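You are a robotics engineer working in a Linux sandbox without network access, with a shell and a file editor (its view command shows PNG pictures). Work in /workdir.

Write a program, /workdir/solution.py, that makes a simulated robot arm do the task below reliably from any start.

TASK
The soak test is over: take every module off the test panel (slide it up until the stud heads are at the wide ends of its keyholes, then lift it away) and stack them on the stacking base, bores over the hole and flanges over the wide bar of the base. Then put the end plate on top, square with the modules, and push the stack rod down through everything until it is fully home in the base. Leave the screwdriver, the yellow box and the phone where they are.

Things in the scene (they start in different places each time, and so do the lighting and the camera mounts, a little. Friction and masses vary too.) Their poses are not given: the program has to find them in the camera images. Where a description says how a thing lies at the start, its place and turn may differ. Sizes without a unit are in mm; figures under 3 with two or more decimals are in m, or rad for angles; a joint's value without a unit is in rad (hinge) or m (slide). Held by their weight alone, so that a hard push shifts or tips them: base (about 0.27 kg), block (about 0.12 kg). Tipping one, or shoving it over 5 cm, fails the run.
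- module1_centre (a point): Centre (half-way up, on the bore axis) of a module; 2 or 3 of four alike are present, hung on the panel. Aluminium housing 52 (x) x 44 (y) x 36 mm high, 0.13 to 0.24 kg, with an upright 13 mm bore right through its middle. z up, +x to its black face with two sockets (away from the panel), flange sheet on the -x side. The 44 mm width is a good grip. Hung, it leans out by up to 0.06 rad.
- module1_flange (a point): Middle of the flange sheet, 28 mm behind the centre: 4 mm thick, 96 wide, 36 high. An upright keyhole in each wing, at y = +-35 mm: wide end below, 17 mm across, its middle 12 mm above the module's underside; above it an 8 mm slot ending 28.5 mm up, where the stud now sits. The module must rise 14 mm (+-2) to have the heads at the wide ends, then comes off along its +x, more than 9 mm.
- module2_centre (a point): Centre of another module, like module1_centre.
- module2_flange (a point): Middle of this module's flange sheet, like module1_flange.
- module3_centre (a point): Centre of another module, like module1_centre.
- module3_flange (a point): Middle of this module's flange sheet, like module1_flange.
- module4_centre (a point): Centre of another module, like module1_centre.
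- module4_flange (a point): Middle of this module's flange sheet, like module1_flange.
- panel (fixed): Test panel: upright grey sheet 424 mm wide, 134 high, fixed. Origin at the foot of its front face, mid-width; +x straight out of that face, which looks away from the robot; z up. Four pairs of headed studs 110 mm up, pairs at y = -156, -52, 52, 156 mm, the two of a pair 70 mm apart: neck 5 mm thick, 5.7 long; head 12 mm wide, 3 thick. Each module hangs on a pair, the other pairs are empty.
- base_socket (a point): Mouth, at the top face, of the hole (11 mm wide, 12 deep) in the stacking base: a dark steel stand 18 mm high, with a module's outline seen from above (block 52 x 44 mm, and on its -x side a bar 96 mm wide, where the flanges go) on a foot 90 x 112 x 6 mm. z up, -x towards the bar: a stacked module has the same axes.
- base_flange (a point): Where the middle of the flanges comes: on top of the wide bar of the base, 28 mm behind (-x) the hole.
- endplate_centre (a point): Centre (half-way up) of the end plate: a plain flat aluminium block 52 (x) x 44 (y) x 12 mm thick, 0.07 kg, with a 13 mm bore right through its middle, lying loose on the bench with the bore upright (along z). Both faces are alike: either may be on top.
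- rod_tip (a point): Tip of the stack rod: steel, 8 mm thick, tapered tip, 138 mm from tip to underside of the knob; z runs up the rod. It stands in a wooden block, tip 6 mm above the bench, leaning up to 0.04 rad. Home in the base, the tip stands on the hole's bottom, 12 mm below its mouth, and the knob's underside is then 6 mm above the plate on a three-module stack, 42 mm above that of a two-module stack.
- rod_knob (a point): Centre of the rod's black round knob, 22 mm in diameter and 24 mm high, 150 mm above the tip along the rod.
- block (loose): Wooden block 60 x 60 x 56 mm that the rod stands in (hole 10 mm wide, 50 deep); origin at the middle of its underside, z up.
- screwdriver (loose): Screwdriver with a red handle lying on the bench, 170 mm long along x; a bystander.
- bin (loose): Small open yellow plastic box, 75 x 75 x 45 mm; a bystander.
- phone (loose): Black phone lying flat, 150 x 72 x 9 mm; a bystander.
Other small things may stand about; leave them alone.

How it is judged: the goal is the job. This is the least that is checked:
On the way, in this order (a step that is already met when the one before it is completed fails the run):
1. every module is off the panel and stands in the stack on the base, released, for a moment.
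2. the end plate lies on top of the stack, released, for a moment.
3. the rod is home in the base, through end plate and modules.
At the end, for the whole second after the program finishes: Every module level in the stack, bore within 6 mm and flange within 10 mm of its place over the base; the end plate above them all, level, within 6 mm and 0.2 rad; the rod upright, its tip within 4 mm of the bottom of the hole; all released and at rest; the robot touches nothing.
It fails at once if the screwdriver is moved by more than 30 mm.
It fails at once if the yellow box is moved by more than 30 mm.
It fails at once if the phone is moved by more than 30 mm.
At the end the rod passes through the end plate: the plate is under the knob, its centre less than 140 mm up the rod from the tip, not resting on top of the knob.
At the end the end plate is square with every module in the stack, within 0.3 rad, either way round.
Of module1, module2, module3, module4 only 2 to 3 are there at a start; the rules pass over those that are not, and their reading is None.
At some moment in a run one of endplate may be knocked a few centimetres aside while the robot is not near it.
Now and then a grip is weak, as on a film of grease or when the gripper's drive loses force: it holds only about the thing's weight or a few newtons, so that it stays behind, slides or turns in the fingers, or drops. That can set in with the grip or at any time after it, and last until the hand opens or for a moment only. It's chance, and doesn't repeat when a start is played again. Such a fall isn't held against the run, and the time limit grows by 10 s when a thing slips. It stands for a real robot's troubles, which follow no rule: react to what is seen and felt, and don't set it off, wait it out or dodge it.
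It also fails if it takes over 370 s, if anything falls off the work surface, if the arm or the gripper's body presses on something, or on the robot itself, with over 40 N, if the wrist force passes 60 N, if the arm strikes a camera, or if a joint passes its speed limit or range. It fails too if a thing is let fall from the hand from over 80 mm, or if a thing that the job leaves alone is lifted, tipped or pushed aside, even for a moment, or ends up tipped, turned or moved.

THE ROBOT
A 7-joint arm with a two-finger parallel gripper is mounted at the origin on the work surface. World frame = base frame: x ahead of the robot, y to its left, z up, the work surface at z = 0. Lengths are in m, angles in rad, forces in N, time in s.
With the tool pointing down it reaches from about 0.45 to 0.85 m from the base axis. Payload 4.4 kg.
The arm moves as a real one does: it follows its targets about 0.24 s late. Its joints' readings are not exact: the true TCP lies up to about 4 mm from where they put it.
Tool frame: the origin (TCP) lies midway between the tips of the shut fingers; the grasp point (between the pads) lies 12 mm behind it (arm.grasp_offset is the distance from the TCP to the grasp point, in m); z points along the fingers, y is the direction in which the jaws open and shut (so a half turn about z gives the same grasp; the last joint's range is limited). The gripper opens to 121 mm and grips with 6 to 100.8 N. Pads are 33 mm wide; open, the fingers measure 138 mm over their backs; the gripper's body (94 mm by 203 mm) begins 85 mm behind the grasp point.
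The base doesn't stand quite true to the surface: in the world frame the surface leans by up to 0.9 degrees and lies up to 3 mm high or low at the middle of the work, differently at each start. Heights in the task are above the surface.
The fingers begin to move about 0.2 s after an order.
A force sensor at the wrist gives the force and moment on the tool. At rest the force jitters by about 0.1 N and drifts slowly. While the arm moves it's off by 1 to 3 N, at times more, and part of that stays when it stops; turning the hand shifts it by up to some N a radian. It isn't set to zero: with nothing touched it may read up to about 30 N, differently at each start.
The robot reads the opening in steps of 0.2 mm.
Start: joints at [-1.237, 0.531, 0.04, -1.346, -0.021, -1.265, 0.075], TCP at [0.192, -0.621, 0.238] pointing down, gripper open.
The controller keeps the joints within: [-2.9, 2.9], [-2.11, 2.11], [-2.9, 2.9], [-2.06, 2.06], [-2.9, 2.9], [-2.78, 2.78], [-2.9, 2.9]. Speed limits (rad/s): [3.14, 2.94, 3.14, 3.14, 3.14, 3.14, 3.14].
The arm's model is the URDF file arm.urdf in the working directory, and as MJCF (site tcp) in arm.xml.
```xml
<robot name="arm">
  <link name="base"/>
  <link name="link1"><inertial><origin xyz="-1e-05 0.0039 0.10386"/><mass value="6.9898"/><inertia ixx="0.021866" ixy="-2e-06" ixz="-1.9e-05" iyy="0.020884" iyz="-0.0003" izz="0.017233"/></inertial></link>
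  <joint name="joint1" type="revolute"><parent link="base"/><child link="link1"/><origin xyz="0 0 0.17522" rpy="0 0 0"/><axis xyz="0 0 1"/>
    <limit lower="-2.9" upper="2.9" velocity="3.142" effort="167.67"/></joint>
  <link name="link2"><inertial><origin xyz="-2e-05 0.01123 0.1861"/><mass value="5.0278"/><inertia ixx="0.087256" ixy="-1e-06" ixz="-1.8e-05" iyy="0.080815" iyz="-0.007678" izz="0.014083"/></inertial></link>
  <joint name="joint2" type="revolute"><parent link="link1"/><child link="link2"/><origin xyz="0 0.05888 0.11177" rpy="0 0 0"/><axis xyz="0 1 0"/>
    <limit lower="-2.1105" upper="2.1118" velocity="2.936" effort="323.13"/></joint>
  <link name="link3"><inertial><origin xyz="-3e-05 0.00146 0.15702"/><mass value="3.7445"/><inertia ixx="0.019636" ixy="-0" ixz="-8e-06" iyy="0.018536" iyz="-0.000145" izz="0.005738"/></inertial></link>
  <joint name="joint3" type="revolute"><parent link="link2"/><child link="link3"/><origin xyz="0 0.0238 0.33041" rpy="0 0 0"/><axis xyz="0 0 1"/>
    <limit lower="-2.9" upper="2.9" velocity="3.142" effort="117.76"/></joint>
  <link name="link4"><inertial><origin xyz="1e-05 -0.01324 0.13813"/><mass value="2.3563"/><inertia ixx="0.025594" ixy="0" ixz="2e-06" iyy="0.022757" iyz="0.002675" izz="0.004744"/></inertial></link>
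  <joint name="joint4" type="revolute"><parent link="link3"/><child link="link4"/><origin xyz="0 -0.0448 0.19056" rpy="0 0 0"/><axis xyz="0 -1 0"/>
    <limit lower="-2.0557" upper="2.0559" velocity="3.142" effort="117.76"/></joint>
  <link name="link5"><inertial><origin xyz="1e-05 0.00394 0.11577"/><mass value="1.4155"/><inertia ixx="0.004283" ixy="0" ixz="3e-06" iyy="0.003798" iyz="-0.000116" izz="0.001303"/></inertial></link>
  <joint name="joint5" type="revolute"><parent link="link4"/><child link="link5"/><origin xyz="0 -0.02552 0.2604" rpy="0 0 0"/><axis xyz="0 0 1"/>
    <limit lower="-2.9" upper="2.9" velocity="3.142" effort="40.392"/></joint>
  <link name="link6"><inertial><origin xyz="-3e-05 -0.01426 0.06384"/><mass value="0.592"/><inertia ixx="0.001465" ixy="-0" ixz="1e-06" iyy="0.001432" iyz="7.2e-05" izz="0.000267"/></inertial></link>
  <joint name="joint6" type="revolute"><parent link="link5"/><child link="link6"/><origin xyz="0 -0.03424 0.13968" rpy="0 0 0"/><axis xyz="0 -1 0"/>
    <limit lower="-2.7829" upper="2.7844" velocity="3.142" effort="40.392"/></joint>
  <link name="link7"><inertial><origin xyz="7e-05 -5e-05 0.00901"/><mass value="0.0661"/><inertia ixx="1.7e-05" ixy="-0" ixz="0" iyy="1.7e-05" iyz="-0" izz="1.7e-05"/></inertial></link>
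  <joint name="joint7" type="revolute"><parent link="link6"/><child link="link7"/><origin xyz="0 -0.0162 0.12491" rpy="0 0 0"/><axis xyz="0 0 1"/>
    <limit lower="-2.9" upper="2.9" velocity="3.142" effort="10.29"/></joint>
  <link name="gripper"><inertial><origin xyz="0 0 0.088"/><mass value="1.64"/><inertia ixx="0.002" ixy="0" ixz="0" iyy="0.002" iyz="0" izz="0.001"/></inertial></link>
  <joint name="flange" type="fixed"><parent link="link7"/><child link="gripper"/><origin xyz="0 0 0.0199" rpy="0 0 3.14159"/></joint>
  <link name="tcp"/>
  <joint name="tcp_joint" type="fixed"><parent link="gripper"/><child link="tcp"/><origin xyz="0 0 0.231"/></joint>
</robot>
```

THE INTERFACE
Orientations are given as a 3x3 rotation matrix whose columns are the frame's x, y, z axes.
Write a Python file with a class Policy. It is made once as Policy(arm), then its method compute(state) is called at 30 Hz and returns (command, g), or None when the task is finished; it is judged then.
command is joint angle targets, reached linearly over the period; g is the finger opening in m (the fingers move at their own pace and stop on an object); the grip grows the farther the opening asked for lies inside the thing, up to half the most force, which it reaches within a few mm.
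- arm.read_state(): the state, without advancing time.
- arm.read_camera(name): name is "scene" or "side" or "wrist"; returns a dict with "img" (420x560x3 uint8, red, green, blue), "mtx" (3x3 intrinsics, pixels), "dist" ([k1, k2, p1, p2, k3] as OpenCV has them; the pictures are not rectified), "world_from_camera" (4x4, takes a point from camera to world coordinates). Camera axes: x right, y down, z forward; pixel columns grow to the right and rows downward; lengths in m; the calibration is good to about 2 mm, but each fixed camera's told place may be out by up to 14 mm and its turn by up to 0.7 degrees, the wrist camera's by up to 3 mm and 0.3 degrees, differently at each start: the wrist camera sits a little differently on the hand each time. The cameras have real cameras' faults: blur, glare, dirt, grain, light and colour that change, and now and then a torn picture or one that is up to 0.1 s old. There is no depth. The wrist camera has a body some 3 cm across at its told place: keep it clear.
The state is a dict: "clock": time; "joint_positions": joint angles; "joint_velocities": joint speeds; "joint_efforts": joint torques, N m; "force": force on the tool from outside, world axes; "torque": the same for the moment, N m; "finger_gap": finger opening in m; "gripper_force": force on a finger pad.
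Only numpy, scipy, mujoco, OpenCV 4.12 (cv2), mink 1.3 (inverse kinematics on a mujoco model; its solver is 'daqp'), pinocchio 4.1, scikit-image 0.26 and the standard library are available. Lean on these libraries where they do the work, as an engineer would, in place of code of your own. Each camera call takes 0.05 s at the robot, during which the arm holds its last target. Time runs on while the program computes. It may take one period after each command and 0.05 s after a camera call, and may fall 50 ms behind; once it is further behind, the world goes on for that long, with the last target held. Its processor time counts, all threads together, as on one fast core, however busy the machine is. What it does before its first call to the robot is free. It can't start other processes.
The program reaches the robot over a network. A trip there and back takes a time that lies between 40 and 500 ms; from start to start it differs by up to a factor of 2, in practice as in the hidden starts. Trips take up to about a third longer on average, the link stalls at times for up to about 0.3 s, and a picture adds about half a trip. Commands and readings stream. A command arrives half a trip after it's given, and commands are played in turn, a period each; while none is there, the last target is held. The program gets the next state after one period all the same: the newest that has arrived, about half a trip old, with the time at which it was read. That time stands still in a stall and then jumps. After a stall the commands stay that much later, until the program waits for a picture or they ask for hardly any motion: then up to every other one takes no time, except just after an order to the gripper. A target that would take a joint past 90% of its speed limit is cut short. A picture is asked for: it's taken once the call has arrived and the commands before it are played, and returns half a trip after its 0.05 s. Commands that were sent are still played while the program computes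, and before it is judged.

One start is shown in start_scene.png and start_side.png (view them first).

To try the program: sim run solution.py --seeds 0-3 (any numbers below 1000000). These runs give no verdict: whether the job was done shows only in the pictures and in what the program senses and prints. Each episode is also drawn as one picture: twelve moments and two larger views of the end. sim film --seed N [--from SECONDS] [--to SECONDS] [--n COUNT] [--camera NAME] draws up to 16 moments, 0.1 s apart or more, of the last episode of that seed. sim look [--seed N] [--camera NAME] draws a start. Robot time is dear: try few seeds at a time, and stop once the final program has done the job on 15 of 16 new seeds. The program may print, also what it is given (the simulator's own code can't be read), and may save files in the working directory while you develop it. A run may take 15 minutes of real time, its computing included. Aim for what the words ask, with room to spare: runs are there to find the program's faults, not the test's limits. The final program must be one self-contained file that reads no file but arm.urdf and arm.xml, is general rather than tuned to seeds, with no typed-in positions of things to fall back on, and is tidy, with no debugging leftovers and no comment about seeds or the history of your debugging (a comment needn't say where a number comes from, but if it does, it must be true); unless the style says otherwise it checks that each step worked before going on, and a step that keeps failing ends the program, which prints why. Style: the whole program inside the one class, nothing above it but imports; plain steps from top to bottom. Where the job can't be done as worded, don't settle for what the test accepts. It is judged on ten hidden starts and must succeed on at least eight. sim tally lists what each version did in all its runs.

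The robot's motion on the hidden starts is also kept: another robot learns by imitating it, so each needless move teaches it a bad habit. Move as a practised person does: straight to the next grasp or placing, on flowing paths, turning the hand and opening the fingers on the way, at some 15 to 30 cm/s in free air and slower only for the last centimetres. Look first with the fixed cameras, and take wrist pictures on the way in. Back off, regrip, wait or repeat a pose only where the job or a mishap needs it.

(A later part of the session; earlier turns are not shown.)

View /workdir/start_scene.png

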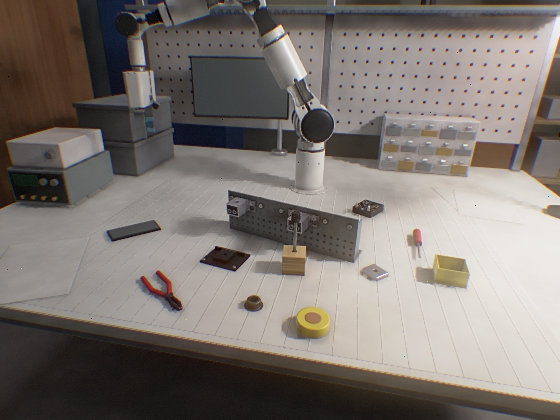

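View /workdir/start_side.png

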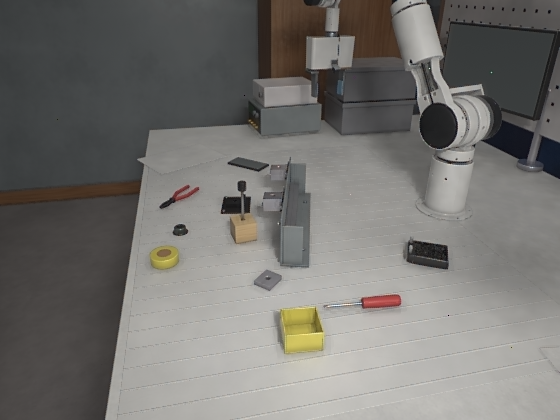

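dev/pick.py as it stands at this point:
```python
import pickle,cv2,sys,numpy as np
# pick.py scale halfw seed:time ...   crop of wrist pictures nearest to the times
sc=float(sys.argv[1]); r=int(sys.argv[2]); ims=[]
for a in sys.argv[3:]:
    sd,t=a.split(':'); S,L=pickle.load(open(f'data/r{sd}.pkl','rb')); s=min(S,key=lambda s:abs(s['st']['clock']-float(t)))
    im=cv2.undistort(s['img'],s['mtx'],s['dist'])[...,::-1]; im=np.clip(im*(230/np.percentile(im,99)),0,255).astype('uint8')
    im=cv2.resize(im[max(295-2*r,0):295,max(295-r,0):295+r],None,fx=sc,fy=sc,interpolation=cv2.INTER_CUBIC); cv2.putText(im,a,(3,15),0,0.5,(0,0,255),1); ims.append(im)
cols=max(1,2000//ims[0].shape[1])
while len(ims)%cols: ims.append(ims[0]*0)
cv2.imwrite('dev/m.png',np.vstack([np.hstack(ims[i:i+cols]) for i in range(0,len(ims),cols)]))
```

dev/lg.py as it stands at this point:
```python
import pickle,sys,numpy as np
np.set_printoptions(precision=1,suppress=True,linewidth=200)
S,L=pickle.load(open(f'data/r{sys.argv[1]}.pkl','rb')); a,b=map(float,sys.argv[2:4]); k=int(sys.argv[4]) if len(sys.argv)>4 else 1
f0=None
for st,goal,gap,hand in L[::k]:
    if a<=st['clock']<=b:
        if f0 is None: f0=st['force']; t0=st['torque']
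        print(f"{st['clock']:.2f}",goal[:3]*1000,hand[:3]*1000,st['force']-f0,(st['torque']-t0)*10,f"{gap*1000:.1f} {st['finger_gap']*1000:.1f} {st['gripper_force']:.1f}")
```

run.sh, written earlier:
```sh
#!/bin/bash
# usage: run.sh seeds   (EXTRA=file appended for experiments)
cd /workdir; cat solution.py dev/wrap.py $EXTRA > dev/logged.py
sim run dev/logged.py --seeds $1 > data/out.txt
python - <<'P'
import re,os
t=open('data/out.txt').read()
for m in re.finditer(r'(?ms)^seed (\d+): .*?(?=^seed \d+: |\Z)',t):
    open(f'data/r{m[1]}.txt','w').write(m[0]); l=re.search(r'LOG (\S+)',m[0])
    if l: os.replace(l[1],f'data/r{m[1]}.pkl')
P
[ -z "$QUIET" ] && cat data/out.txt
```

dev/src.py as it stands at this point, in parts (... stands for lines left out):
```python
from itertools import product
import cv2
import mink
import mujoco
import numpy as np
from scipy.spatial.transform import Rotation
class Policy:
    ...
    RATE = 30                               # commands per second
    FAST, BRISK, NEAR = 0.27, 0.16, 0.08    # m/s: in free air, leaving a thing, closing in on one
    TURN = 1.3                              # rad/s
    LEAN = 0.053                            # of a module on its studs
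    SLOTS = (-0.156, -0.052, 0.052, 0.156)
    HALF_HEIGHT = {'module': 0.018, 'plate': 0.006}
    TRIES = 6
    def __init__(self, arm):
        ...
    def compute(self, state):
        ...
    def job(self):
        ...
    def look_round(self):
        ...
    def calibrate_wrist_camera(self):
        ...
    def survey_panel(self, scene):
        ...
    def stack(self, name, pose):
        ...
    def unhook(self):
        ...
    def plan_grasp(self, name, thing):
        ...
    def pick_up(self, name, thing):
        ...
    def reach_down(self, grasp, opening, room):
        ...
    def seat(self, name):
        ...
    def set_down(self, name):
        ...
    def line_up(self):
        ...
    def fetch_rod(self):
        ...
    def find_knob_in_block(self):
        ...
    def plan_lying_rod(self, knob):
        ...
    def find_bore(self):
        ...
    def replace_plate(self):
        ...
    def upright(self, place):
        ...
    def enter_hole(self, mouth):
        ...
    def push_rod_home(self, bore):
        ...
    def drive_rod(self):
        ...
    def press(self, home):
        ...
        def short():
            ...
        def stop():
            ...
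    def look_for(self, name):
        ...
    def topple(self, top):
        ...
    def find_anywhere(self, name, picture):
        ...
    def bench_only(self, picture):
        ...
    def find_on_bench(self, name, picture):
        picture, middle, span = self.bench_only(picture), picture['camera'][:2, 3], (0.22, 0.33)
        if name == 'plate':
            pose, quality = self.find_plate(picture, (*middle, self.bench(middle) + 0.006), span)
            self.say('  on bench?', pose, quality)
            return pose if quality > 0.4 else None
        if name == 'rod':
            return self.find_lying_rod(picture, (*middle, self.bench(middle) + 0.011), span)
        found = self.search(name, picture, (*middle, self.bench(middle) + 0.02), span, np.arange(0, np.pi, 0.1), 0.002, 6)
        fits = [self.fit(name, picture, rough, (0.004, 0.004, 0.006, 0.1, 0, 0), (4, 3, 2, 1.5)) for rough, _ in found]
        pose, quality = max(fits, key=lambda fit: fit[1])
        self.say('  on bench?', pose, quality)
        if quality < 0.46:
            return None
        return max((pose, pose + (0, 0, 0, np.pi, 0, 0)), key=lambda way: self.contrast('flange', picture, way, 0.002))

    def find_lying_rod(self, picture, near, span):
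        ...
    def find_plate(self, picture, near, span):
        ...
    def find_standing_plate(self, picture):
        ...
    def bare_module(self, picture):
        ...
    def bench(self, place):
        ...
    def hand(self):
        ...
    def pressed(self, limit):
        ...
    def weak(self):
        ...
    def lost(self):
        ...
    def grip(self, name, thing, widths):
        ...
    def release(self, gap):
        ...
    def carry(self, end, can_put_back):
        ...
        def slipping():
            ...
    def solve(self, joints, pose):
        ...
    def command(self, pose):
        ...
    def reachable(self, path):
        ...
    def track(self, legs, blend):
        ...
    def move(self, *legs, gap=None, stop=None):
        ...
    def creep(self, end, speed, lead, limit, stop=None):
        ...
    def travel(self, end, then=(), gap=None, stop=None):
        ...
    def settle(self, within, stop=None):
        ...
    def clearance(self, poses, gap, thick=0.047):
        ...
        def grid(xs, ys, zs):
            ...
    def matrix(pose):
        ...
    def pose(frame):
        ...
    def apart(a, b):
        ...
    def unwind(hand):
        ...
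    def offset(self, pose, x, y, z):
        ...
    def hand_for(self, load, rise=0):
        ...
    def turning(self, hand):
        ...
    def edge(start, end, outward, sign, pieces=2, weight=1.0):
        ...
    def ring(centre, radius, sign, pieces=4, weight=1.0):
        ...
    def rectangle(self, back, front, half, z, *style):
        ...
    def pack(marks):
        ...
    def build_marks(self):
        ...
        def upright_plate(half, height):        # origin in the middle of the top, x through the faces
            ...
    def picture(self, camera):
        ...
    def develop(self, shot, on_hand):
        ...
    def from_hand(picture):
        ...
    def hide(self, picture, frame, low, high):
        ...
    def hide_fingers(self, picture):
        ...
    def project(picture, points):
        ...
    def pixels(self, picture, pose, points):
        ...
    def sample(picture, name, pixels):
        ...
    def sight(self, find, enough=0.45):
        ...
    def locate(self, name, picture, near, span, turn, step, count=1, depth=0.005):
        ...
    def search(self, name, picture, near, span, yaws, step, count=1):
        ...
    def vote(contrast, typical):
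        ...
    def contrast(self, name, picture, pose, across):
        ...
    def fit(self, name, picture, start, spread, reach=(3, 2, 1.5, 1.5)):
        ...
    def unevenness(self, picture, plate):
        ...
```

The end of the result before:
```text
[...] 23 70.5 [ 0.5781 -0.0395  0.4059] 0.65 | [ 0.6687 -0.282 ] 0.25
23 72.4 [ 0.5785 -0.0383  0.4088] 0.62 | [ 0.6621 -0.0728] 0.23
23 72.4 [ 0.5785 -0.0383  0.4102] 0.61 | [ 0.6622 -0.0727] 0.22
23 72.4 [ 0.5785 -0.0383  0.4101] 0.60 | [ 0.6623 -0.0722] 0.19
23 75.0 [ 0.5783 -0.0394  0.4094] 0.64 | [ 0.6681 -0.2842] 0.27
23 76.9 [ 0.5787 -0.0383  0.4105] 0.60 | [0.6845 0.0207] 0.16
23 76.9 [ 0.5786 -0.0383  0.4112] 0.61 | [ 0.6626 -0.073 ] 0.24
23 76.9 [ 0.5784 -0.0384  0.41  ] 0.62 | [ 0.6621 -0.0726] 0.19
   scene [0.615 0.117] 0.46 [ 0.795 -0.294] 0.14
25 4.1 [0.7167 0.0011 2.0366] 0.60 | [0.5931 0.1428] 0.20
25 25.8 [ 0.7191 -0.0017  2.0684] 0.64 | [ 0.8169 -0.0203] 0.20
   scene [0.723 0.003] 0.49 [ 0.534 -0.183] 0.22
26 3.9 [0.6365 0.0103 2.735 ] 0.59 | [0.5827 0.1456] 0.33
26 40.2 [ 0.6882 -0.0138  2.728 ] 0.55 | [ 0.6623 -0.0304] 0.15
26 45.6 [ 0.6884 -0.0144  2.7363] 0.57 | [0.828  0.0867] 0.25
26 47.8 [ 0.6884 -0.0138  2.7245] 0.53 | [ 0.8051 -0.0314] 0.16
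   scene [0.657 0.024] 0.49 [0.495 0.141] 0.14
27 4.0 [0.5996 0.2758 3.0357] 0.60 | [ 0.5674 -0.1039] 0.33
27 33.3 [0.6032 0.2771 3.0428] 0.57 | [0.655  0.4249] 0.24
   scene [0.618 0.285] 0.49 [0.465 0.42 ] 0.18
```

```bash
cd /workdir && sed -i 's/return pose if quality > 0.4 else None/return pose if quality > 0.47 else None/' dev/src.py && grep -n "0.47 else" dev/src.py; QUIET=1 dev/run.sh 23,28-30; cut -c1-150 data/out.txt | grep -v -E "held|fingers|scene \[|on stack|screws|touch|  sight|grip 0.0[0-9]* 50|module \[|base \[|from above"
```

```text
590:            return pose if quality > 0.47 else None
seed 23: ran (89.31 s, 0.91 s of it while the program computed)
  peaks (forces smoothed over 0.04 s; joint_speed as a share of its limit): {'wrist_N': 22.02, 'joint_speed': 0.26}
  printed:
    4.3 slots [0.3686 0.6116 0.6468 0.2599]
    4.3   on bench? [0.6187 0.1048 0.0067 0.092  0.     0.    ] 0.6574
    14.0 placed [ 0.0006  0.0001 -0.0002 -0.0017 -0.     -0.    ] 0.7324
    23.9 placed [ 0.0006 -0.0001  0.0001 -0.0018 -0.     -0.    ] 0.712
    23.9 grasp 0.1528 [0.6187 0.1048 0.0067 0.092  0.     0.    ] 0.062 0.0087
    26.2 loose [ 0.6192  0.1058  0.0093  0.0984 -0.     -0.    ] [ 0.0005  0.0011  0.0002  0.0064 -0.     -0.    ]
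    26.2 grasp 0.0064 [0.6192 0.1058 0.0068 0.0984 0.     0.    ] 0.062 0.0088
    33.3 placed [ 0.0016  0.0003  0.001   0.0171  0.     -0.    ] 0.4465
    36.0 block [ 0.0077  0.0113  0.0001  0.0078  0.     -0.    ] knob [ 0.003  -0.0016  0.156   0.0002 -0.      0.    ] 0.7344
    41.0 bore [ 0.0015 -0.0008 -0.0006  0.0026 -0.     -0.    ] 0.6273
    41.0 RETURN ROD
    41.0   on bench? [ 0.8147 -0.0391  0.0116  1.3584  0.      0.    ] 0.1803
    46.7 LOOK FOR plate [ 0.6635 -0.024   0.023   0.2448 -0.     -0.    ]
    48.7   on bench? [ 0.5726 -0.0532  0.0095  0.2013 -0.     -0.    ] 0.6809
    48.7 grasp 8.4306 [ 0.5844 -0.0508  0.0108  0.2013  0.25    0.    ] 0.062 -0.0019
    50.9 loose [ 0.5725 -0.0508  0.0095  0.2143 -0.     -0.    ] [-0.0002  0.0024 -0.      0.013   0.      0.    ]
    50.9 grasp 8.4329 [ 0.5842 -0.0482  0.0108  0.2143  0.25    0.    ] 0.062 -0.0019
    59.4 SLID [ 0.002   0.0015  0.006  -0.0124  0.     -0.    ] 0.3694
    62.2 placed [ 0.0079  0.0023 -0.0005 -0.0073 -0.     -0.    ] 0.4992
    62.2 placed [ 0.0078  0.0025 -0.0004 -0.0212 -0.      0.    ] 0.4791
    62.2 LOOK FOR plate [ 0.6635 -0.024   0.101   0.2448 -0.     -0.    ]
    64.7 grasp 0.0031 [ 0.664  -0.0243  0.0981  0.2399  0.      0.    ] 0.062 0.0097
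    66.3 loose [ 0.6637 -0.0234  0.0982  0.2483 -0.     -0.    ] [-0.0004  0.0008 -0.0025  0.0084 -0.     -0.    ]
    66.3 grasp 0.0084 [ 0.6637 -0.0234  0.0957  0.2483  0.      0.    ] 0.062 0.0092
    73.0 placed [ 0.0022  0.0004  0.0005 -0.0325 -0.     -0.    ] 0.6519
    75.6 block [ 0.0003 -0.0002  0.0001  0.0127  0.     -0.    ] knob [-0.0051 -0.0007  0.156   0.0008 -0.      0.    ] 0.6461
    80.1 bore [ 0.0014 -0.0015  0.     -0.0049 -0.     -0.    ] 0.7924
    85.8 bottom -0.001
    87.4 END True [ 0.008  -0.0045  0.138   0.0066 -0.      0.    ]
    LOG data/t857527476.pkl
seed 28: ran (76.5 s, 2.78 s of it while the program computed)
  peaks (forces smoothed over 0.04 s; joint_speed as a share of its limit): {'wrist_N': 26.24, 'joint_speed': 0.47}
  printed:
    4.4 slots [0.2495 0.6196 0.3171 0.668 ]
    4.4   on bench? [0.6067 0.2451 0.0069 3.0105 0.     0.    ] 0.2858
    4.4 scene plate [0.63  0.255 0.006 2.34  0.    0.   ] 0.4842
    14.5 placed [ 0.0005  0.0001 -0.0001 -0.0023 -0.     -0.    ] 0.6794
    25.3 placed [ 0.0005  0.0001  0.0002 -0.0025  0.      0.    ] 0.68
    25.3 grasp 0.5947 [0.63   0.255  0.0084 0.7692 0.     0.    ] 0.07 0.0605
    27.8 loose [ 0.6309  0.2585  0.0107  2.4281 -0.      0.    ] [ 0.0009  0.0035 -0.0002  0.0881 -0.      0.    ]
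    27.8 grasp 0.0881 [0.6309 0.2585 0.0082 0.8573 0.     0.    ] 0.07 0.0662
    32.5 SLID [ 0.0037  0.0005  0.0093 -0.02   -0.      0.    ] 0.3157
    35.4 placed [ 0.0009  0.0006 -0.0003  0.024  -0.      0.    ] 0.3653
    38.0 block [ 0.0008  0.0091 -0.0001 -0.0832  0.     -0.    ] knob [0.0023 0.003  0.156  0.0042 0.     0.    ] 0.5186
    40.3 grip 0.0213 51.2055
    42.6 bore [ 0.0005  0.0003 -0.0004 -0.0026  0.     -0.    ] 0.5912
    48.5 bottom -0.0002
    50.2 END True None
    50.2 LOOK FOR rod [ 0.655   0.0639  0.0237  0.1745 -0.     -0.    ]
    Stopped: the rod is nowhere to be seen lying as it can be gripped
    LOG data/t8807054.pkl
seed 29: ran (54.37 s, 0.21 s of it while the program computed)
  peaks (forces smoothed over 0.04 s; joint_speed as a share of its limit): {'wrist_N': 28.5, 'joint_speed': 0.51}
  printed:
    3.8 slots [0.6225 0.2324 0.2751 0.653 ]
    3.8   on bench? [ 0.557  -0.0725  0.0049  1.2791  0.     -0.    ] 0.7
    13.8 placed [ 0.0004  0.0001 -0.0001  0.0021 -0.     -0.    ] 0.7309
    20.9 no clear route [-0.0038  0.03  ] -0.008
    26.5 placed [ 0.0004  0.0004 -0.0002 -0.0002 -0.     -0.    ] 0.6822
    26.5 grasp 0.3909 [ 0.557  -0.0725  0.0057 -0.2917  0.      0.    ] 0.07 0.0338
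    29.0 loose [ 0.5574 -0.0724  0.0082  1.273   0.      0.    ] [ 0.0004  0.      0.     -0.006   0.      0.    ]
    29.0 grasp 0.006 [ 0.5574 -0.0724  0.0057 -0.2978  0.      0.    ] 0.07 0.0338
    36.5 placed [ 0.0013  0.0002 -0.0001  0.0078 -0.      0.    ] 0.514
    39.6 block [-0.0027  0.0016 -0.0001 -0.0256 -0.      0.    ] knob [-0.0034  0.0049  0.156   0.0004  0.      0.    ] 0.5656
    45.0 bore [ 0.002  -0.001  -0.0003 -0.0085 -0.      0.    ] 0.6536
    50.8 bottom -0.0014
    52.5 END True [ 0.0081 -0.0057  0.138  -1.5746  0.      0.    ]
    LOG data/t696699947.pkl
seed 30: ran (60.28 s, 0.15 s of it while the program computed)
  peaks (forces smoothed over 0.04 s; joint_speed as a share of its limit): {'wrist_N': 23.7, 'joint_speed': 0.21}
  printed:
    3.9 slots [0.2847 0.6467 0.671  0.7307]
    3.9   on bench? [ 0.6351 -0.2283  0.003   2.9387  0.      0.    ] 0.6761
    12.9 placed [ 0.0007  0.0001 -0.0015 -0.0036  0.      0.    ] 0.7187
    23.4 placed [ 0.0009  0.     -0.001  -0.0025 -0.      0.    ] 0.6995
    33.6 placed [ 0.0007 -0.0001 -0.0006 -0.0027 -0.      0.    ] 0.6976
    33.6 grasp 0.0432 [ 0.6351 -0.2283  0.0059 -0.2029  0.      0.    ] 0.062 0.0949
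    36.2 loose [ 0.6283 -0.228   0.0085  2.9383  0.      0.    ] [-0.0068  0.0003  0.     -0.0004  0.     -0.    ]
    36.2 grasp 0.0004 [ 0.6283 -0.228   0.006  -0.2033  0.      0.    ] 0.062 0.0938
    43.9 placed [ 0.0015 -0.0001  0.0001  0.0293 -0.     -0.    ] 0.5096
    46.3 block [ 0.0096  0.0003 -0.0002 -0.0947 -0.      0.    ] knob [ 0.0014 -0.0025  0.156   0.0001 -0.      0.    ] 0.5679
    48.5 grip 0.0213 51.1994
    50.9 bore [ 0.0018 -0.0002 -0.0001 -0.0003 -0.     -0.    ] 0.7325
    56.9 bottom -0.0005
    58.5 END True [ 0.005  -0.0004  0.138  -0.0017 -0.      0.    ]
    LOG data/t792828901.pkl
seed 23 drawn, picture: /workdir/pics/film_39_23.png
seed 28 drawn, picture: /workdir/pics/film_39_28.png
seed 29 drawn, picture: /workdir/pics/film_39_29.png
seed 30 drawn, picture: /workdir/pics/film_39_30.png
4 run
```

```bash
cd /workdir && grep -E "^    (50|5[6-9]|6[0-9]|7[0-3])" data/r23.txt | cut -c1-140; grep -E "^    50" data/r28.txt; python dev/pick.py 2 150 23:59.4 23:62.2 23:64.7 23:73 28:32.5 28:35.4 28:50.2 29:52.5 30:58.5; python dev/lg.py 29 20.6 24 6 | cut -c1-90
```

View /workdir/dev/m.png

```text
    50.9   sight 0.6216
    50.9 loose [ 0.5725 -0.0508  0.0095  0.2143 -0.     -0.    ] [-0.0002  0.0024 -0.      0.013   0.      0.    ]
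    50.9 grasp 8.4329 [ 0.5842 -0.0482  0.0108  0.2143  0.25    0.    ] 0.062 -0.0019
    57.6 grip 0.0434 50.6259
    59.4 base [ 0.001  -0.0004 -0.0001 -0.0029 -0.     -0.    ] 0.5496
    59.4 held [ 0.0002  0.0001 -0.0003 -0.      0.     -0.    ] 0.2778
    59.4 SLID [ 0.002   0.0015  0.006  -0.0124  0.     -0.    ] 0.3694
    61.7 touch True -0.0009
    62.2 placed [ 0.0079  0.0023 -0.0005 -0.0073 -0.     -0.    ] 0.4992
    62.2 placed [ 0.0078  0.0025 -0.0004 -0.0212 -0.      0.    ] 0.4791
    62.2 LOOK FOR plate [ 0.6635 -0.024   0.101   0.2448 -0.     -0.    ]
    64.7   screws 0.2655
    64.7   on stack? [ 0.664  -0.0243  0.1006  0.2399 -0.     -0.    ] 0.7455
    64.7 grasp 0.0031 [ 0.664  -0.0243  0.0981  0.2399  0.      0.    ] 0.062 0.0097
    66.3   sight 0.6791
    66.3 loose [ 0.6637 -0.0234  0.0982  0.2483 -0.     -0.    ] [-0.0004  0.0008 -0.0025  0.0084 -0.     -0.    ]
    66.3 grasp 0.0084 [ 0.6637 -0.0234  0.0957  0.2483  0.      0.    ] 0.062 0.0092
    68.8 grip 0.0437 50.4016
    69.8 base [-0.     -0.0006  0.0004  0.0008 -0.     -0.    ] 0.5822
    69.8 held [-0.0004  0.0006 -0.0002 -0.     -0.     -0.    ] 0.3527
    72.4 touch True -0.0028
    73.0 placed [ 0.0022  0.0004  0.0005 -0.0325 -0.     -0.    ] 0.6519
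    50.2   sight 0.3616
    50.2   sight 0.3785
    50.2   sight 0.3635
    50.2 END True None
    50.2 LOOK FOR rod [ 0.655   0.0639  0.0237  0.1745 -0.     -0.    ]
20.65 [ 480.6 -236.5  115.4] [ 475.7 -237.3  114.6] [0. 0. 0.] [0. 0. 0.] 39.0 43.9 50.4
20.85 [ 483.1 -236.2  115.4] [ 478.2 -237.   115.8] [-0.1  0.3  0.2] [ 0.2 -0.1 -0.2] 39.0
21.13 [ 484.  -236.1  115.4] [ 480.2 -236.6  115.4] [-0.1  0.1  0.2] [ 0.2 -0.  -0.1] 39.0
21.32 [ 490.2 -235.3  115.4] [ 482.  -236.4  115.5] [-0.   0.2  0.1] [ 0.1 -0.2 -0.3] 39.0
21.52 [ 503.  -224.8  115. ] [ 483.1 -236.2  115.4] [-0.1  0.1 -0. ] [ 0.1 -0.1 -0.1] 39.0
21.73 [ 510.2 -180.5  113. ] [ 486.1 -235.9  115.6] [-0.4 -0.3 -0.2] [ 0.   0.3 -0.1] 39.0
21.93 [ 515.4 -127.5  110.6] [ 491.9 -234.8  115.4] [-1.  -0.9 -0.3] [-0.3  0.3 -0.2] 39.0
22.14 [520.5 -74.5 108.2] [ 501.8 -221.1  114.6] [-0.1 -1.7  1.2] [-1.4  0.  -0.1] 39.0 43
22.34 [525.6 -21.5 105.8] [ 510.  -181.3  112.5] [ 1.2  0.3 -0.1] [-0.4 -0.2 -0.1] 39.0 43
22.54 [530.7  31.5 103.4] [ 516.1 -130.7  110.6] [-0.5 -1.1 -0.1] [ 0.1  0.  -0.2] 39.0 43
22.73 [535.8  84.5 101. ] [521.1 -80.4 108.4] [-1.9  1.   0.1] [ 0.   0.1 -0.1] 39.0 43.9 
22.93 [540.6 134.8  98.7] [526.3 -27.5 106.3] [ 0.7 -0.5 -1.1] [-0.2  0.5 -0.3] 39.0 43.9 
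23.12 [542.6 154.8  97.8] [530.1  23.1 104.1] [-0.2 -0.3  0.8] [ 0.   0.7 -0.2] 39.0 43.9 
23.32 [542.6 155.1  97.8] [535.2  75.9 101.7] [-0.5  0.1  0.6] [-0.   0.5 -0.3] 39.0 43.9 
23.52 [542.6 155.1  97.8] [539.9 124.6  99.3] [0.4 0.1 0.5] [ 1.4  0.6 -0.3] 39.0 43.9 50.
23.73 [542.6 155.1  97.8] [541.6 149.5  97.9] [ 0.6  0.8 -0.5] [ 0.9  0.9 -0.2] 39.0 43.9
```

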